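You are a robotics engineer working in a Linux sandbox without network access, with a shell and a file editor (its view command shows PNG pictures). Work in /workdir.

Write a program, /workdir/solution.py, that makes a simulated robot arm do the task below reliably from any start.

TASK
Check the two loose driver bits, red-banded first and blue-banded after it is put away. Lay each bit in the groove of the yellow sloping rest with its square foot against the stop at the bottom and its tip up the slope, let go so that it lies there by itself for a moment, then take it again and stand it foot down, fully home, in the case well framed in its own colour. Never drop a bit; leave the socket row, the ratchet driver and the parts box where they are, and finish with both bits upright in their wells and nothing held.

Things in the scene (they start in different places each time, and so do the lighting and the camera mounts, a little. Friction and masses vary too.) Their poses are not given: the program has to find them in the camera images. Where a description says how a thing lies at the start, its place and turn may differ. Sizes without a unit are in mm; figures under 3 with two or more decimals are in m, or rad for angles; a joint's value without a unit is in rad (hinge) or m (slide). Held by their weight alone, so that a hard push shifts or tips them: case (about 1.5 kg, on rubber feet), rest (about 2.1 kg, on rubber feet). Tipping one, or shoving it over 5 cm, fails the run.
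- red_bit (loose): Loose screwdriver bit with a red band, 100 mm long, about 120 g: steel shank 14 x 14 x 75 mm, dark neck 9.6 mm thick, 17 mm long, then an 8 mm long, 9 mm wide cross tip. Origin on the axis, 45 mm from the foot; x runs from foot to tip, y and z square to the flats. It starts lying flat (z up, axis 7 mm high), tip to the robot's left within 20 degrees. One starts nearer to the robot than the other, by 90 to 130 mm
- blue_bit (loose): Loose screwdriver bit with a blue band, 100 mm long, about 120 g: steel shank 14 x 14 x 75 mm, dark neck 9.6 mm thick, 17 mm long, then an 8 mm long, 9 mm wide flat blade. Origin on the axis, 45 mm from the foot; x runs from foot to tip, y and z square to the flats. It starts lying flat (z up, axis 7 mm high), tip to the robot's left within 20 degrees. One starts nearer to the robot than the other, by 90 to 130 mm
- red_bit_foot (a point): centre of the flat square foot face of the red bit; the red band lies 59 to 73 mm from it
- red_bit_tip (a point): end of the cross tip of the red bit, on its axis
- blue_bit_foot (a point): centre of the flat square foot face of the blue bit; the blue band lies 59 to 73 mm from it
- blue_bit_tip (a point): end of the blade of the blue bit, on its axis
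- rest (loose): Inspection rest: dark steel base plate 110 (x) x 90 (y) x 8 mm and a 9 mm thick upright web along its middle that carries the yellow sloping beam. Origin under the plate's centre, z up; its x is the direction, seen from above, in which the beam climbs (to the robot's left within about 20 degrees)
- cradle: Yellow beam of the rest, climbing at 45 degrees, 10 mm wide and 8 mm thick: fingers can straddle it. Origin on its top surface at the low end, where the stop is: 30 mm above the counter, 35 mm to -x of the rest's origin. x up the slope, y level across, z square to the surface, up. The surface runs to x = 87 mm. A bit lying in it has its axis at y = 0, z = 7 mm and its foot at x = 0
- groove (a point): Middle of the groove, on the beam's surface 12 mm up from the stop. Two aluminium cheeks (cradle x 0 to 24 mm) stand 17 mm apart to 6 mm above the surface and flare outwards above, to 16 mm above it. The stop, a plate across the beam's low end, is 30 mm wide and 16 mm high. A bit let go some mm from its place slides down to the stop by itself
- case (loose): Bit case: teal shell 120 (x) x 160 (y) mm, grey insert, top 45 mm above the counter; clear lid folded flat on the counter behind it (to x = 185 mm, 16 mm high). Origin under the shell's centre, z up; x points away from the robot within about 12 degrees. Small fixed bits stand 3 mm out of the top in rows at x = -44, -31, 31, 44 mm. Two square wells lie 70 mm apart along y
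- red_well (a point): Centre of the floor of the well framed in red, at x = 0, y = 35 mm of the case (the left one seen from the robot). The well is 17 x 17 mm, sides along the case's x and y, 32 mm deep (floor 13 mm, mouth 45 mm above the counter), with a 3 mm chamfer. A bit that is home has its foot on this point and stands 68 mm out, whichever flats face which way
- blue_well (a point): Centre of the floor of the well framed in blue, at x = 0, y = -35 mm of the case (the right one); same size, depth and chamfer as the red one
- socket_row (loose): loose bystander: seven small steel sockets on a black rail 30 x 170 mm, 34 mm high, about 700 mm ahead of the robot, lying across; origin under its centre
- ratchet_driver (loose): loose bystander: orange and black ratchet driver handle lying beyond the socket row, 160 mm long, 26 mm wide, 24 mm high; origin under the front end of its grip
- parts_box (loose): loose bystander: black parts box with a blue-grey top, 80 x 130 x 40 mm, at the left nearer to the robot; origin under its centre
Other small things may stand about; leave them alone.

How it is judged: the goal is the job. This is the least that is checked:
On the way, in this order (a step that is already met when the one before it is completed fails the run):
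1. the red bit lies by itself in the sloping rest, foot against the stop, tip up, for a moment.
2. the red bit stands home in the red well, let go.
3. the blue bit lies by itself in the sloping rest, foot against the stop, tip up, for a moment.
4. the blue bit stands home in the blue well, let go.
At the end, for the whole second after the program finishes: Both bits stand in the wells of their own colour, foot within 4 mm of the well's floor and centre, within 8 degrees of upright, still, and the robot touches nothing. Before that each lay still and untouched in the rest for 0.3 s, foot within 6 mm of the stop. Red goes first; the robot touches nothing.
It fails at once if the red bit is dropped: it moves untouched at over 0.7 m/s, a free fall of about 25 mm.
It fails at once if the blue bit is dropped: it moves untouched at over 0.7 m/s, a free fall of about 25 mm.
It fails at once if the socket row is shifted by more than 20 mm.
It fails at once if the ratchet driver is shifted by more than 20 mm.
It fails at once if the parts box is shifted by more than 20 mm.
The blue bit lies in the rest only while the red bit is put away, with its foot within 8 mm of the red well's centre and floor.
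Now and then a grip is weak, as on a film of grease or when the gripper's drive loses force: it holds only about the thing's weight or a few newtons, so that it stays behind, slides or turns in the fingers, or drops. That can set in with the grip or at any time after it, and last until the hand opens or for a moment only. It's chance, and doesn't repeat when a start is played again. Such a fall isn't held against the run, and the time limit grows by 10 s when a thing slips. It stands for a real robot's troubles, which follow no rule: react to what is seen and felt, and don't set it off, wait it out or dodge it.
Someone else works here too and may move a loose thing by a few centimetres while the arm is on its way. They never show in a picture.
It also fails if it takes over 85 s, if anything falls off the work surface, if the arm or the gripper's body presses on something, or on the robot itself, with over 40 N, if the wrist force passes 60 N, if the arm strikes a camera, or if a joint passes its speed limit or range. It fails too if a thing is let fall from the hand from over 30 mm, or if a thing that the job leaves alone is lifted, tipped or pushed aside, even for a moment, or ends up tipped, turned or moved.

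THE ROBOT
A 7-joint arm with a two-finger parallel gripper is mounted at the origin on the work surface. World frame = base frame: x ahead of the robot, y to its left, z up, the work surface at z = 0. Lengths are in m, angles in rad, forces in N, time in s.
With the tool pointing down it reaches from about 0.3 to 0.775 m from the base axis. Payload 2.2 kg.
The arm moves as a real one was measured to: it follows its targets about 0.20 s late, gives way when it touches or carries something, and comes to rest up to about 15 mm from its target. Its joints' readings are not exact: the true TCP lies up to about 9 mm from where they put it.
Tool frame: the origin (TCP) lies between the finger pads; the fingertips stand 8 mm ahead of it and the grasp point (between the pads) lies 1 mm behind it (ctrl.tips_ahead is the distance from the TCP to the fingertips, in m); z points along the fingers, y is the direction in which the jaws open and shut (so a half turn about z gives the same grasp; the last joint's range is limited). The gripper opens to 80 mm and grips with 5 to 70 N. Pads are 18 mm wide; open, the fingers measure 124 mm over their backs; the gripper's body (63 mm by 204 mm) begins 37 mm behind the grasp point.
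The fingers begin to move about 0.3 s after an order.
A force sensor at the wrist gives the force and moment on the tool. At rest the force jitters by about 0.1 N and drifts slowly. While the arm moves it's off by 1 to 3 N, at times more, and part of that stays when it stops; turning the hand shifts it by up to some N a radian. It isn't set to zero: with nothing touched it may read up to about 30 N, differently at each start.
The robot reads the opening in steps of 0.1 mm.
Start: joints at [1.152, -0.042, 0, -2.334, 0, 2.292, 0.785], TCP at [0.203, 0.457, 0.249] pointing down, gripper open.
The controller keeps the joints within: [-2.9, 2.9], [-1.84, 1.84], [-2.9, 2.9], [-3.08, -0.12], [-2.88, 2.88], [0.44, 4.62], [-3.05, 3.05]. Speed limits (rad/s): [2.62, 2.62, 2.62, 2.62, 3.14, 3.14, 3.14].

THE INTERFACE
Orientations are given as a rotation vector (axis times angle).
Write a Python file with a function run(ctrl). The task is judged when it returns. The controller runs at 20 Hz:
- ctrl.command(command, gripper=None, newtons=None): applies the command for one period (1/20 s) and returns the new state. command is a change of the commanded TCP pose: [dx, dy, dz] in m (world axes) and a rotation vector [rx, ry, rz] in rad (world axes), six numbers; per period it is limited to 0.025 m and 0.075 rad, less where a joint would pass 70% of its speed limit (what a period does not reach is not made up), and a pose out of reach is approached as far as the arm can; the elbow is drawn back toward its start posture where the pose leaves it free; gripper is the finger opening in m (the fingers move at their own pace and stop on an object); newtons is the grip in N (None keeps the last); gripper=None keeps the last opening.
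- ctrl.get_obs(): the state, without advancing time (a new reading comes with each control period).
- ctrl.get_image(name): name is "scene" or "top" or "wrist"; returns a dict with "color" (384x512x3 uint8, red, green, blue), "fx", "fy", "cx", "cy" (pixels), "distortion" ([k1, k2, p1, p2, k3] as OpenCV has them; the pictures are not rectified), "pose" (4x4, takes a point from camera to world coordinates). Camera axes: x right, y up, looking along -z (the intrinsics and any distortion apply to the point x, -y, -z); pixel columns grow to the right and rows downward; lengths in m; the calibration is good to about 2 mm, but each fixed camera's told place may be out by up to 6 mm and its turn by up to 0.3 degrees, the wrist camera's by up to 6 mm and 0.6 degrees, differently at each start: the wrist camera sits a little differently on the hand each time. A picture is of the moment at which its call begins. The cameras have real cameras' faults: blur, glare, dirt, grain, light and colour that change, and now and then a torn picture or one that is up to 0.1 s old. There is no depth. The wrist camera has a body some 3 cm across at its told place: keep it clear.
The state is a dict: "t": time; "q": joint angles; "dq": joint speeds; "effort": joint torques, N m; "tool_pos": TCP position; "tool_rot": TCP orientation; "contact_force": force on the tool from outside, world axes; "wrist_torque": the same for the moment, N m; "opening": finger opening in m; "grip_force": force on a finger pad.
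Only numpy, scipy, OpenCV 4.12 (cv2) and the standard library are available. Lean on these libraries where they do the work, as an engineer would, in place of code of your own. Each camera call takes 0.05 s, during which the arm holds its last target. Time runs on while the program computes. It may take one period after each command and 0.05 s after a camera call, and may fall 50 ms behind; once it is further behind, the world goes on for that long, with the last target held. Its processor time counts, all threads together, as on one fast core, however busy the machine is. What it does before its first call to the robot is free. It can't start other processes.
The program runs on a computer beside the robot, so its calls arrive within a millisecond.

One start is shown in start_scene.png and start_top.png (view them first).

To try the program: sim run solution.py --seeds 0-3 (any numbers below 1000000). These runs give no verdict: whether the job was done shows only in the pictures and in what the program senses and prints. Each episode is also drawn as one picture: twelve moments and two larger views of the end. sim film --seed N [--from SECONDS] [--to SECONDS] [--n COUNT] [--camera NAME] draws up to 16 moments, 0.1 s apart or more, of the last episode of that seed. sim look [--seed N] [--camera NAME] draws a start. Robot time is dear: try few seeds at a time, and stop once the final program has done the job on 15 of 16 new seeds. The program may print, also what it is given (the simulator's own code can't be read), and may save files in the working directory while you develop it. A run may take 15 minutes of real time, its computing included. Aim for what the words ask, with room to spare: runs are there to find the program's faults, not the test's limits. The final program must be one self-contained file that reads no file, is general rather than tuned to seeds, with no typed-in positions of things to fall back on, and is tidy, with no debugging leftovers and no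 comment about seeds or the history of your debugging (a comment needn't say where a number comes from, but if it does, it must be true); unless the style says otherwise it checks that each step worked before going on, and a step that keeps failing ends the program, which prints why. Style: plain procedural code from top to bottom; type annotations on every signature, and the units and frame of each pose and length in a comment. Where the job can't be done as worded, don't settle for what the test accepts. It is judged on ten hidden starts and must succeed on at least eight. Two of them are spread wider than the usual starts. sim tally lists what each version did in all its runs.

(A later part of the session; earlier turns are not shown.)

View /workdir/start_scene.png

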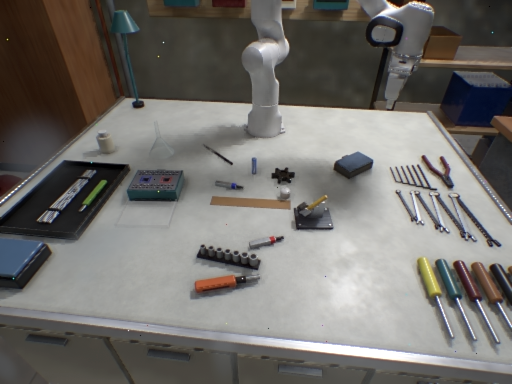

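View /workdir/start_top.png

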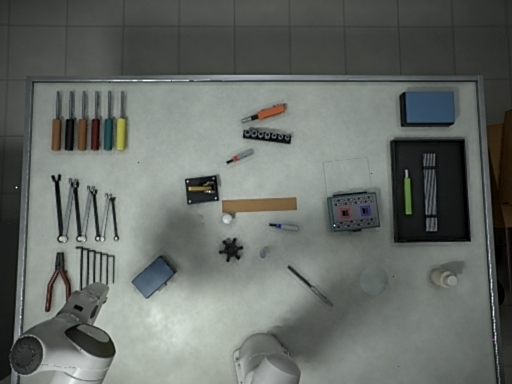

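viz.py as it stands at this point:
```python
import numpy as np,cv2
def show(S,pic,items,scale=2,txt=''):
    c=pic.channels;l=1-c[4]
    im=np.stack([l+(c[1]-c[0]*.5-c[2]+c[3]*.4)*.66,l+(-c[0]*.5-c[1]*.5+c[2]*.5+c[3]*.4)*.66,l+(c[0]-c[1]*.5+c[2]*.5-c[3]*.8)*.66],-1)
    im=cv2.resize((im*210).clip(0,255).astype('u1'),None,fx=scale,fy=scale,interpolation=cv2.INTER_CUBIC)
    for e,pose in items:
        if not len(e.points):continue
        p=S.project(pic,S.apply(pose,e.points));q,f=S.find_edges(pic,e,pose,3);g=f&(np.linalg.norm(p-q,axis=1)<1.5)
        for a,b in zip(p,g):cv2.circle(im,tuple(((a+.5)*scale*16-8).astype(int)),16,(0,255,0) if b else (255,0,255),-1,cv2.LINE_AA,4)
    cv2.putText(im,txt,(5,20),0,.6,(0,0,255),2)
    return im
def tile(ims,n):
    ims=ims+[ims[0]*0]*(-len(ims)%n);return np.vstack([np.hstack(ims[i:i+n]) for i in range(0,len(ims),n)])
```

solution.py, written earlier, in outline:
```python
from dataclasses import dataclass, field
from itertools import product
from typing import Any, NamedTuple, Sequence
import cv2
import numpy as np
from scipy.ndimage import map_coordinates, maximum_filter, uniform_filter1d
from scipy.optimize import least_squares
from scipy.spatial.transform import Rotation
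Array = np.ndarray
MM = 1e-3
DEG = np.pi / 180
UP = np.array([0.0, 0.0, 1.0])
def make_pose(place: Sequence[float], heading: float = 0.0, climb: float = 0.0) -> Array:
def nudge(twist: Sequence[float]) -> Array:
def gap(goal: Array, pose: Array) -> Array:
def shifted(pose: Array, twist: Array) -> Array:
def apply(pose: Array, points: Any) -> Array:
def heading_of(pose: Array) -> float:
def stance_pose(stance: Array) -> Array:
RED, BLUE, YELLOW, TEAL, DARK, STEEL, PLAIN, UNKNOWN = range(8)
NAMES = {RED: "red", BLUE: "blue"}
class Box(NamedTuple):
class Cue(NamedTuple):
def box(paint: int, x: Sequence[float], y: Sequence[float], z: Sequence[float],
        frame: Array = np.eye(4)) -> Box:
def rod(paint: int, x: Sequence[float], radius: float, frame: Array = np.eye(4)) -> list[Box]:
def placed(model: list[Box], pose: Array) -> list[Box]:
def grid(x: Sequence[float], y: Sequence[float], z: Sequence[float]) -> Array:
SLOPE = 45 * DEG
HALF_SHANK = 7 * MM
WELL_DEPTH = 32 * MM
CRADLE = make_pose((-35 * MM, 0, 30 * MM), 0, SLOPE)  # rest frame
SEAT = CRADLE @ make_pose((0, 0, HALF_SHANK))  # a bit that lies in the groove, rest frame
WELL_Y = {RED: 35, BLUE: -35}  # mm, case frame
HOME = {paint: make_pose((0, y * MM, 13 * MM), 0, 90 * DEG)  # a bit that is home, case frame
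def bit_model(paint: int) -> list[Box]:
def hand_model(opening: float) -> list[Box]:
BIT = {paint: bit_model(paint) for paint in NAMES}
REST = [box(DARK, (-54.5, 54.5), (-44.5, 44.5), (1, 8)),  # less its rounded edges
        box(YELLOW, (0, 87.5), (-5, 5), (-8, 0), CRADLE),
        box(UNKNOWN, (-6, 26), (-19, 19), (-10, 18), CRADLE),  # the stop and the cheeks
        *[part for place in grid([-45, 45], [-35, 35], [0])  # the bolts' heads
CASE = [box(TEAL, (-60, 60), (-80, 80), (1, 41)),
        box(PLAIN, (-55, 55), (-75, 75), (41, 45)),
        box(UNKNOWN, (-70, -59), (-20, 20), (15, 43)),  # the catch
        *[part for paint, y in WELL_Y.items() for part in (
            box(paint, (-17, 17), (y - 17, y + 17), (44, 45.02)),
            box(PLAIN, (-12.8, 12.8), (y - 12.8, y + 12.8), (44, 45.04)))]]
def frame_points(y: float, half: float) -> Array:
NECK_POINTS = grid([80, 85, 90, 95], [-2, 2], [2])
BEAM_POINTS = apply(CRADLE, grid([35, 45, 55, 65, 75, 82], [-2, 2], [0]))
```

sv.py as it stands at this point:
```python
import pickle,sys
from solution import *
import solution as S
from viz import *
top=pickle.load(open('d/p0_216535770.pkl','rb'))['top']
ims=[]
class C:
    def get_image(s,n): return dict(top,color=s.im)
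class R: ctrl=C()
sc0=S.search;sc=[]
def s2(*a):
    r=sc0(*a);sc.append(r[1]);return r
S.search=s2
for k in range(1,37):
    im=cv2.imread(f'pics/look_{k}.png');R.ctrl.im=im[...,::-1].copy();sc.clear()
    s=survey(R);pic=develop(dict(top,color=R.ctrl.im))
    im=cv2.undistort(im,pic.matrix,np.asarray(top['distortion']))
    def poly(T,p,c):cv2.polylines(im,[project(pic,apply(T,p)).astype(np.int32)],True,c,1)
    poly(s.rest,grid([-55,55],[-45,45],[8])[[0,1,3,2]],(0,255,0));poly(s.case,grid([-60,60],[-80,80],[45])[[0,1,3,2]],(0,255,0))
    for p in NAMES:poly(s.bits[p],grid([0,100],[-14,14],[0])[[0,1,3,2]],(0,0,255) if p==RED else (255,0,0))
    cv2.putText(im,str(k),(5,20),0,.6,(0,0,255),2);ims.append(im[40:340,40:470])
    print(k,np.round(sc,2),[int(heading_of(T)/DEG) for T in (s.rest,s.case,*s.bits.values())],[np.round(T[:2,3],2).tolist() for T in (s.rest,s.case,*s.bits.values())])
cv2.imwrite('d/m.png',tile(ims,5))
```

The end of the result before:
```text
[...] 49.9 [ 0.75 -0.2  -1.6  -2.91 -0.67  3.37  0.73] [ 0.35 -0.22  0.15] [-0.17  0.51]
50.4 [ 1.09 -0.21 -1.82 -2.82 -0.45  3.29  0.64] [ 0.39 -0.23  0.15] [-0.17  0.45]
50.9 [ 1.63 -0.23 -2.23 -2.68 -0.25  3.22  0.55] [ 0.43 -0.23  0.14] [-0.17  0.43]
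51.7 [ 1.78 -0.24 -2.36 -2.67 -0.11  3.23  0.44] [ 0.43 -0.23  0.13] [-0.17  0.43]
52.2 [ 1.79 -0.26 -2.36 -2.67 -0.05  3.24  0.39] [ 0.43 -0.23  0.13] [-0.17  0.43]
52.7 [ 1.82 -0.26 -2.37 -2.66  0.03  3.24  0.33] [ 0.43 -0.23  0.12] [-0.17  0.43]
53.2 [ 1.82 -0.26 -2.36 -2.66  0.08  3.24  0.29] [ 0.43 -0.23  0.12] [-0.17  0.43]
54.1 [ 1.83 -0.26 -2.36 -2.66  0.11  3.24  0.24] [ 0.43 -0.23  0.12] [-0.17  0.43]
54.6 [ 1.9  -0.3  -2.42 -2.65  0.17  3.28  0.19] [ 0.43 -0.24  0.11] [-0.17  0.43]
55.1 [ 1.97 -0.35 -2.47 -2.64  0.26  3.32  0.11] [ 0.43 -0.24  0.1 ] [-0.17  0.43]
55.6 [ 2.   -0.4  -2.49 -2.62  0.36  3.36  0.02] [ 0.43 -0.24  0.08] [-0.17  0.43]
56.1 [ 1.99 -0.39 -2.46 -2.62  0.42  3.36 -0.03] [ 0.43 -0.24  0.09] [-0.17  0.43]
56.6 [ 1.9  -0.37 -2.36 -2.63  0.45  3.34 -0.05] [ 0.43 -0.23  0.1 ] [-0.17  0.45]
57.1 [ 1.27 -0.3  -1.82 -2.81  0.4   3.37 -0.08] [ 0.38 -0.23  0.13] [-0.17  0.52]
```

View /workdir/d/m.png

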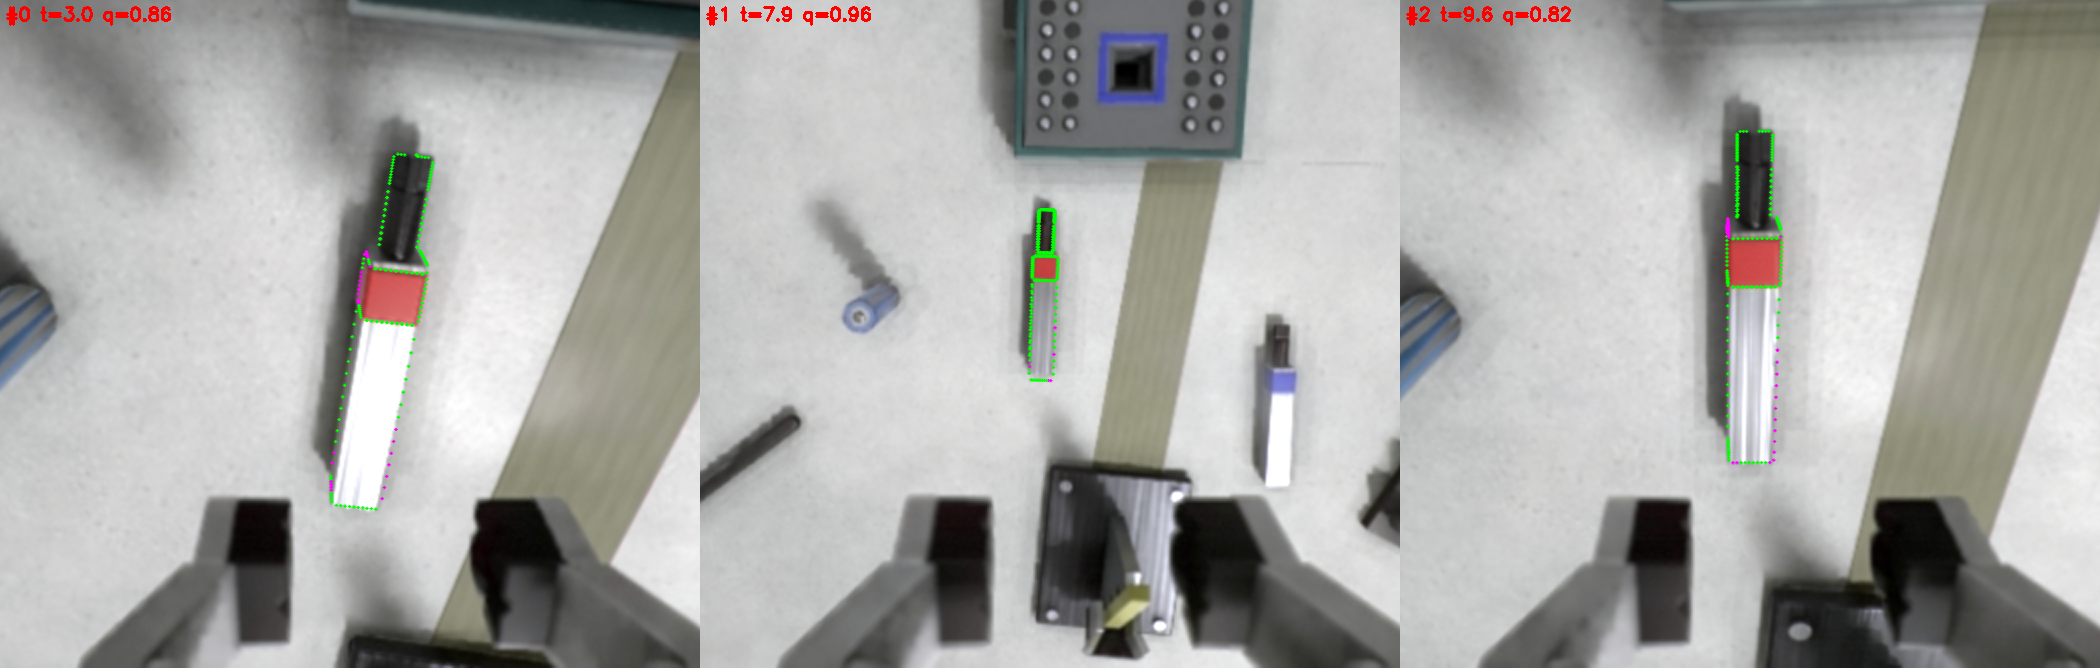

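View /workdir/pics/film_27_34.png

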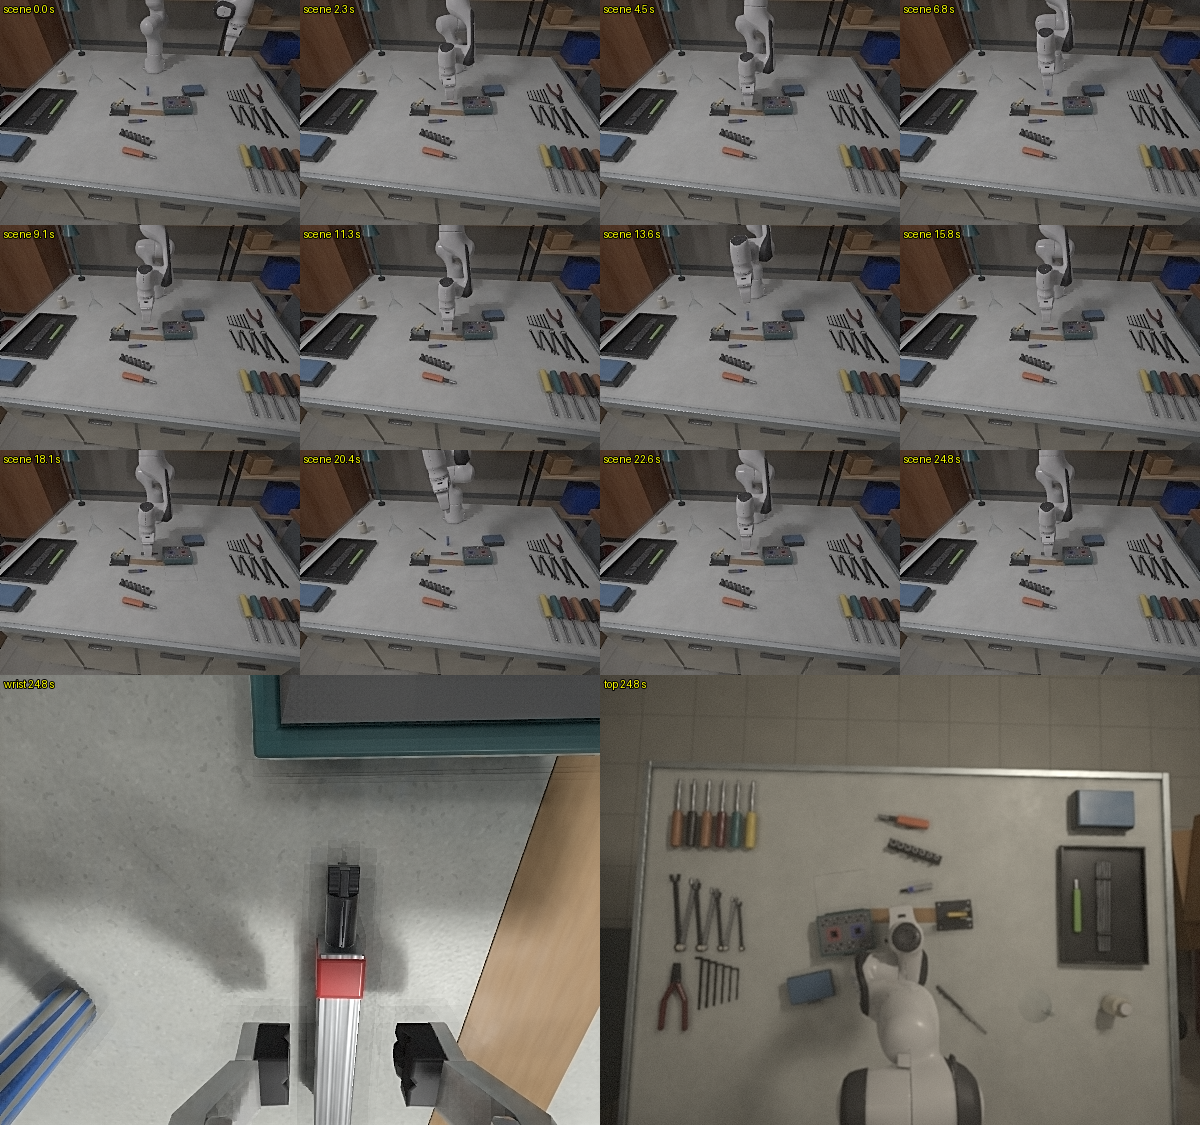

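```bash
cd /workdir && python3 - <<'E'
import cv2,pickle,numpy as np
from solution import *
from viz import tile
P=pickle.load(open('d/p0_216535770.pkl','rb'))
ims=[]
for k in list(range(1,36)):
    im=cv2.imread(f'pics/look_{k}.png')[165:300,180:320];im=cv2.resize(im,None,fx=2.2,fy=2.2,interpolation=cv2.INTER_CUBIC);im=(im*(190/np.median(im))).clip(0,255).astype('u1');cv2.putText(im,str(k),(5,20),0,.6,(0,0,255),2);ims.append(im)
cv2.imwrite('d/m.png',tile(ims,7))
for n in ('top','scene'):print(P[n]['pose'].round(2),P[n]['fx'])
E
sim look --seed 34 --camera scene
```

View /workdir/d/m.png

```text
[[-0.01  1.   -0.09  0.45]
 [-1.   -0.01  0.    0.01]
 [ 0.    0.09  1.    1.19]
 [ 0.    0.    0.    1.  ]] 348.8213333333333
[[-0.12 -0.65  0.75  1.26]
 [ 0.99 -0.09  0.09  0.11]
 [ 0.01  0.75  0.66  0.69]
 [ 0.    0.    0.    1.  ]] 313.44800000000004
picture: /workdir/pics/look_37.png
```

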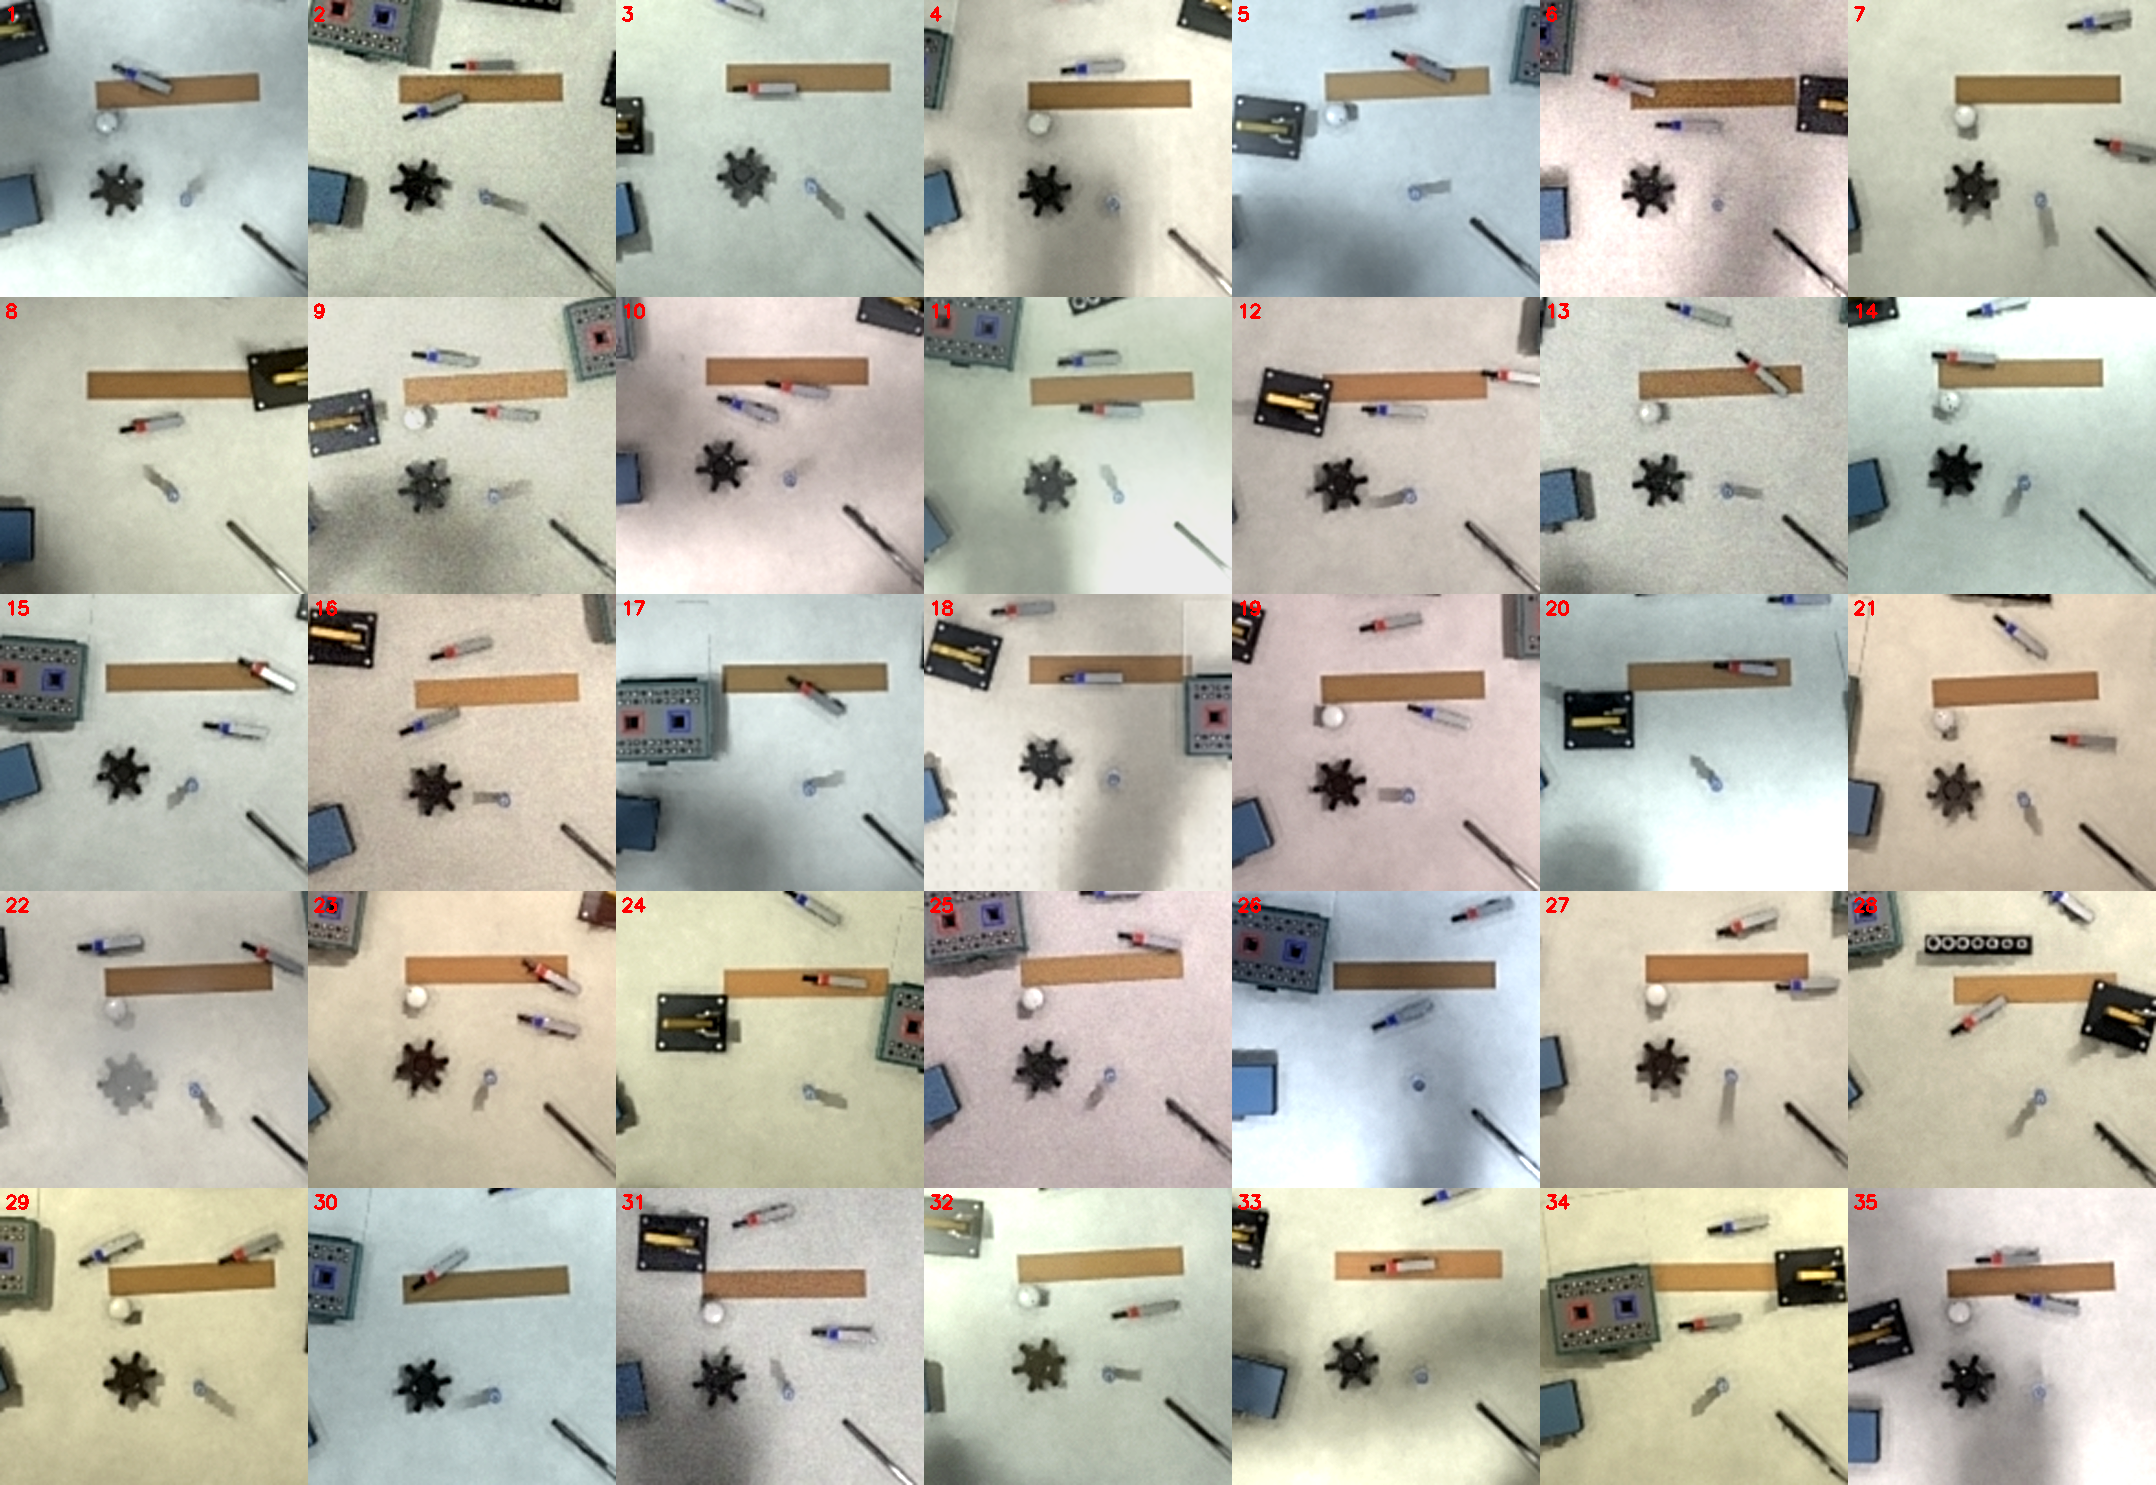

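```bash
cd /workdir && sim tally | tail -3; mkdir -p pp; cat > probe4.py <<'E'
import pickle,time
def run(ctrl):
    pickle.dump({n:ctrl.get_image(n) for n in ('top','scene')},open('pp/%d.pkl'%(time.time()*1e6%1e11),'wb'))
E
sim run probe4.py --seeds 15-34 | tail -2; ls pp | wc -l
```

View /workdir/pics/look_37.png

```text
version 13, inj2.py: 1 runs, on seeds 12; peak wrist force 16 N, highest fall 0 mm, largest shift of a thing to be left alone 0 mm
version 14, dev.py: 3 runs, on seeds 24-25,34; peak wrist force 24 N, highest fall 0 mm, largest shift of a thing to be left alone 2 mm
The program as it stands hasn't run.
  peaks (forces smoothed over 0.04 s; joint_speed as a share of its limit): {'wrist_N': 0.04, 'joint_speed': 0.0}
20 run
20
```

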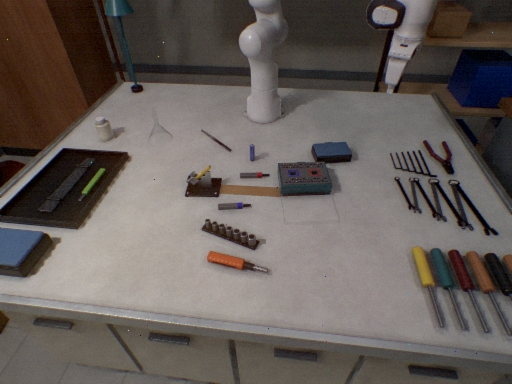

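```bash
cd /workdir && cat > cl.py <<'E'
import pickle,glob,time
from solution import *
from viz import tile
def standing_out(picture):
    dark=(picture.channels[DARK].clip(-.25,1)*200+50).astype(np.uint8)
    contrast=abs(dark.astype(np.float32)-cv2.medianBlur(dark,41))/200+picture.channels[:DARK].max(axis=0)
    return cv2.dilate(contrast,np.ones((3,3)))[None]
ims=[]
for f in sorted(glob.glob('pp/*.pkl')):
    P=pickle.load(open(f,'rb'));t=time.time();pics=[develop(P[n]) for n in ('top','scene')]
    xs,ys=np.arange(850,250,-3),np.arange(300,-300,-3)
    V=[[read(c,project(p,grid(xs,ys,[z])),0).reshape(len(xs),-1) for z in (15,30,45)] for p in pics for c in [standing_out(p)]]
    occ=np.min(V,axis=(0,1));print(time.time()-t,end=' ')
    px=project(pics[0],grid(xs,ys,[45])).reshape(len(xs),-1,2).astype('f4');im=cv2.remap(cv2.undistort(P['top']['color'],pics[0].matrix,np.asarray(P['top']['distortion']))[...,::-1].copy(),px,None,1)
    im=(im*(170/np.median(im))).clip(0,255).astype('u1');im=cv2.resize(im,None,fx=2,fy=2);o=cv2.resize(occ,None,fx=2,fy=2)
    for th,c in((.12,(0,255,0)),(.2,(0,0,255))):cv2.drawContours(im,cv2.findContours((o>th).astype('u1'),1,1)[0],-1,c,1)
    ims.append(im)
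cv2.imwrite('d/m.png',tile(ims,5))
E
OMP_NUM_THREADS=1 python3 cl.py
```

View /workdir/d/m.png

```text
0.16939401626586914 0.16466212272644043 0.15850162506103516 0.15159296989440918 0.14694523811340332 0.1469407081604004 0.15134716033935547 0.1523747444152832 0.1555461883544922 0.1556704044342041 0.15464544296264648 0.15965843200683594 0.1849043369293213 0.1517939567565918 0.15718865394592285 0.15799593925476074 0.15529704093933105 0.2222433090209961 0.15922307968139648 0.15997886657714844
```

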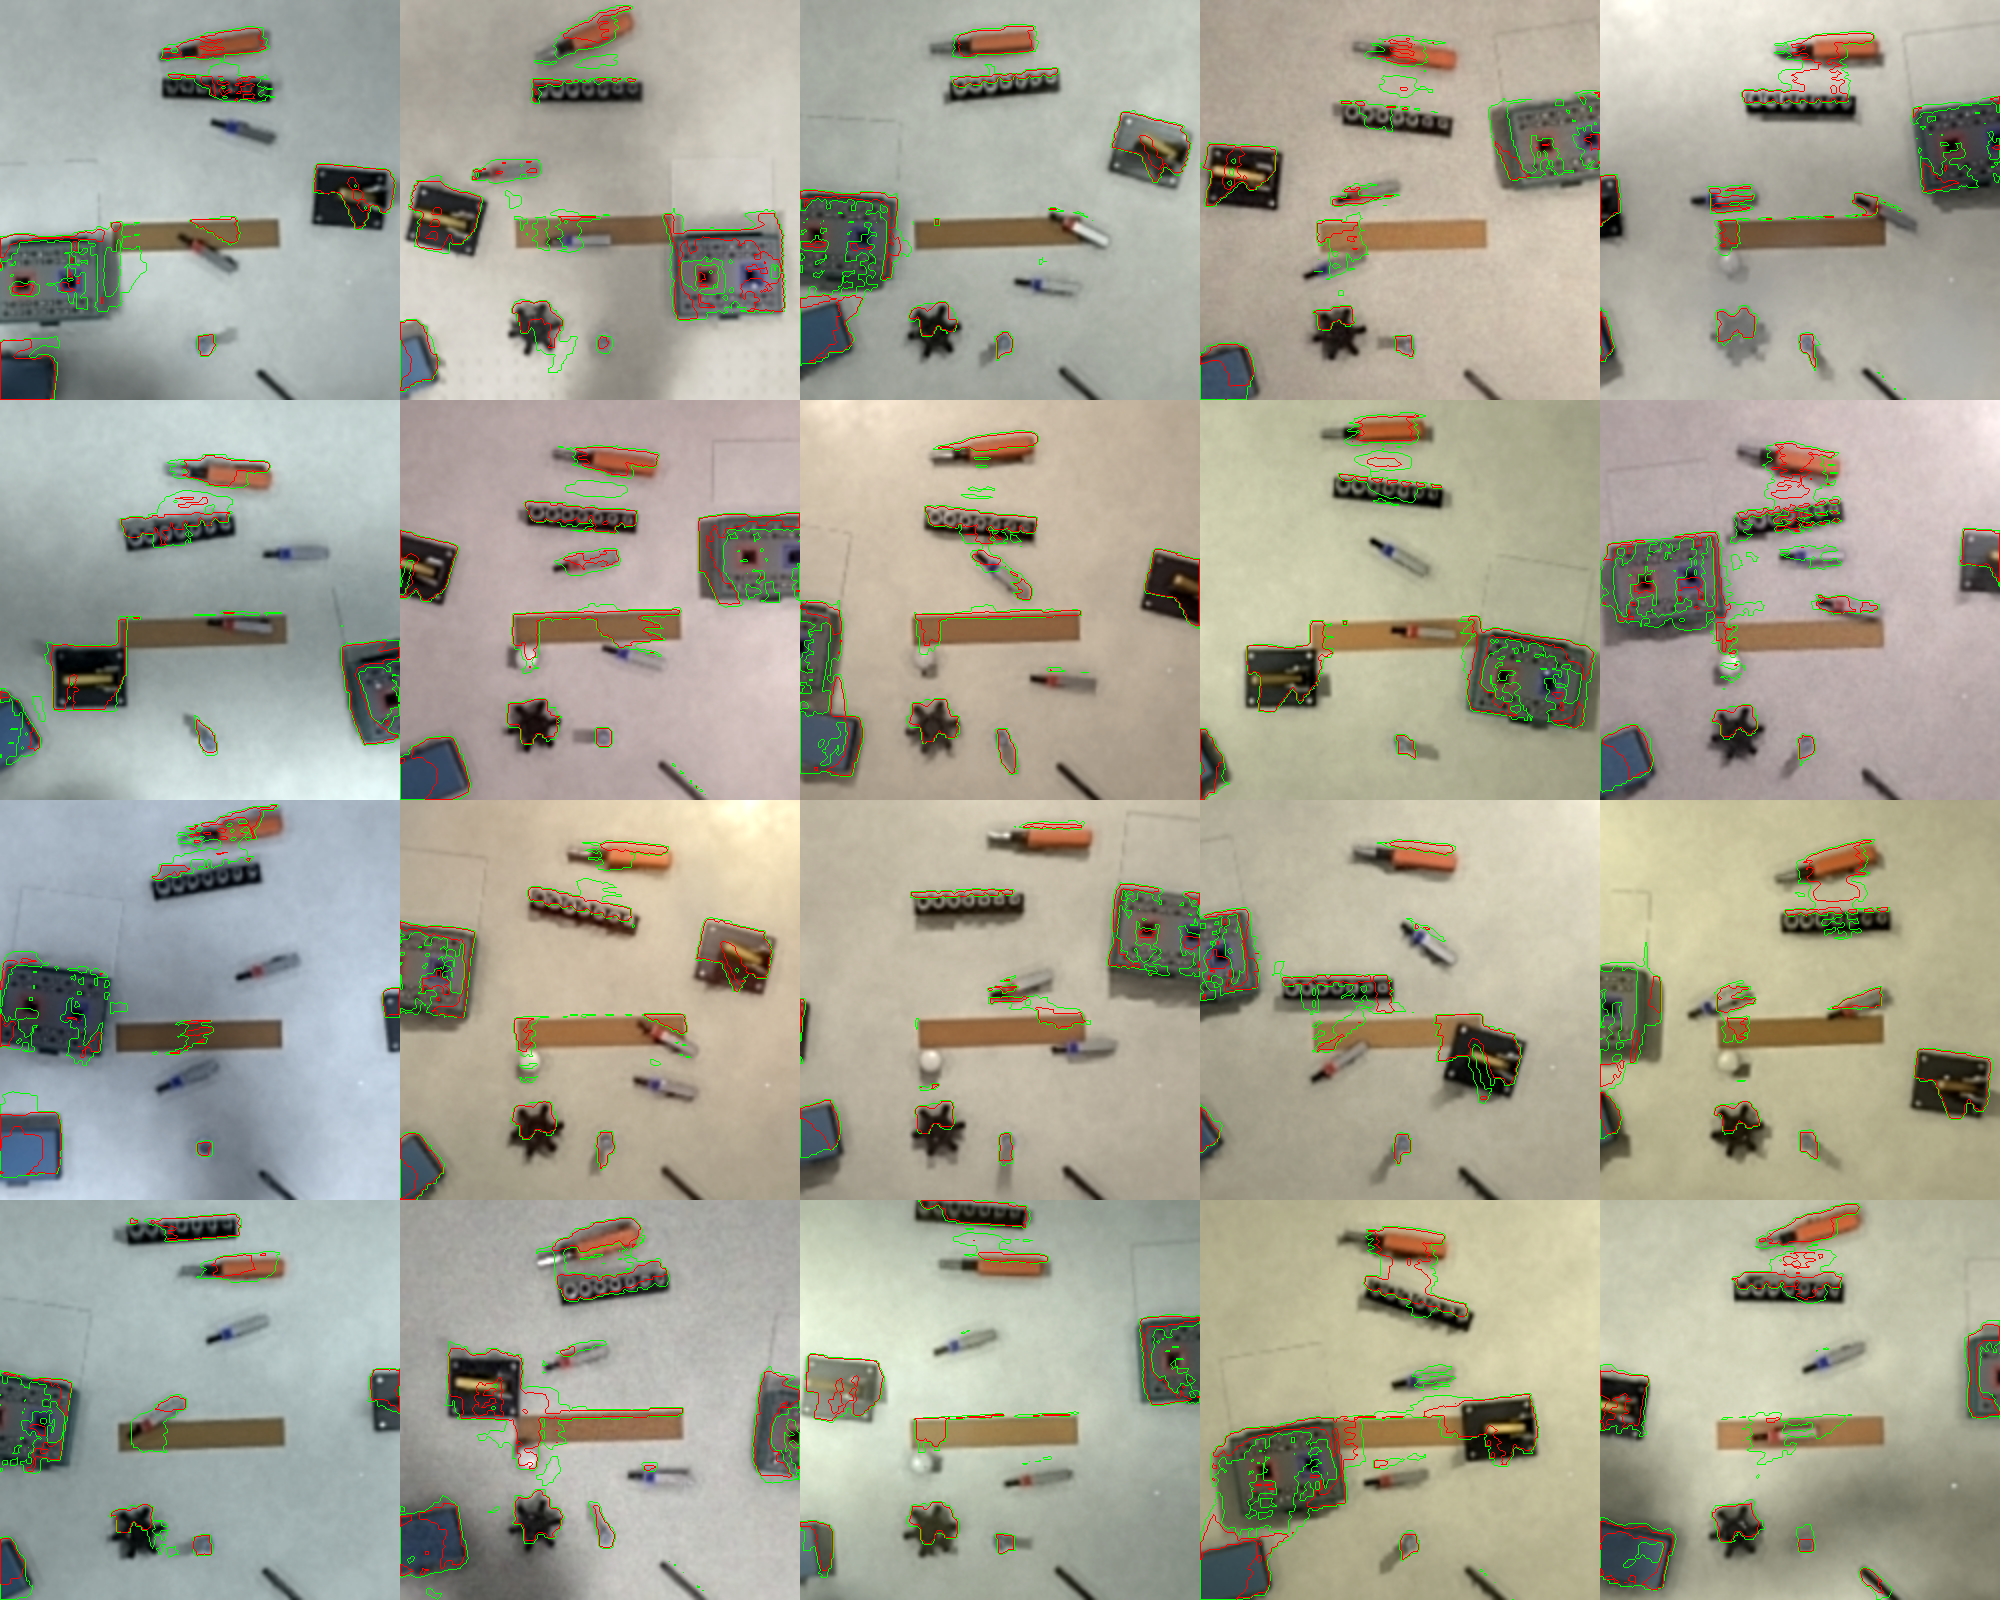

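```bash
cd /workdir && cat > cl.py <<'E'
import pickle,glob,time
from solution import *
from viz import tile
def standing_out(picture):
    dark=picture.channels[DARK]
    counter=cv2.morphologyEx(cv2.GaussianBlur(dark,(0,0),1.5),cv2.MORPH_OPEN,np.ones((21,21)))
    return ((dark-counter)/np.maximum(1-counter,.3)+picture.channels[BLUE])[None]
ims=[]
for f in sorted(glob.glob('pp/*.pkl')):
    P=pickle.load(open(f,'rb'));pics=[develop(P[n]) for n in ('top','scene')];t=time.time()
    xs,ys=np.arange(850,250,-4),np.arange(400,-400,-4)
    G=np.stack(np.meshgrid(xs,ys,[0],indexing='ij'),-1)[:,:,0]*MM
    C=[standing_out(p) for p in pics]
    flat=[read(c,project(p,G+.003*UP),0).astype('f4') for p,c in zip(pics,C)]
    m=cv2.matchTemplate(flat[1].clip(0,.4),flat[0][5:-5,5:-5].clip(0,.4),cv2.TM_CCOEFF_NORMED);i,j=np.unravel_index(m.argmax(),m.shape);sh=np.array([5-i,5-j,0])*4*MM
    V=[read(C[0],project(pics[0],G+.04*UP),0)]+[read(C[1],project(pics[1],G+sh+z*MM*UP),0) for z in range(12,56,6)]
    occ=np.min(V,axis=0);print('%.2f'%(time.time()-t),sh*1e3,end=' ')
    px=project(pics[0],G+.04*UP).astype('f4');im=cv2.remap(cv2.undistort(P['top']['color'],pics[0].matrix,np.asarray(P['top']['distortion']))[...,::-1].copy(),px,None,1)
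    im=(im*(170/np.median(im))).clip(0,255).astype('u1');im=cv2.resize(im,None,fx=2.5,fy=2.5);o=cv2.resize(occ,None,fx=2.5,fy=2.5)
    for th,c in((.15,(0,255,0)),(.25,(0,0,255))):cv2.drawContours(im,cv2.findContours((o>th).astype('u1'),1,1)[0],-1,c,1)
    ims.append(im)
cv2.imwrite('d/m.png',tile(ims,4))
E
OMP_NUM_THREADS=1 python3 cl.py
```

View /workdir/d/m.png

```text
0.05 [12. -4.  0.] 0.03 [8. 0. 0.] 0.03 [4. 0. 0.] 0.04 [12.  8.  0.] 0.04 [-4.  8.  0.] 0.03 [4. 4. 0.] 0.04 [-12.  -4.   0.] 0.04 [-8. -8.  0.] 0.04 [ 8. -4.  0.] 0.04 [4. 0. 0.] 0.04 [12.  4.  0.] 0.04 [0. 4. 0.] 0.04 [8. 8. 0.] 0.04 [4. 0. 0.] 0.04 [8. 0. 0.] 0.04 [12.  8.  0.] 0.04 [-12.  -4.   0.] 0.04 [-4. -8.  0.] 0.04 [-4.  4.  0.] 0.04 [0. 0. 0.]
```

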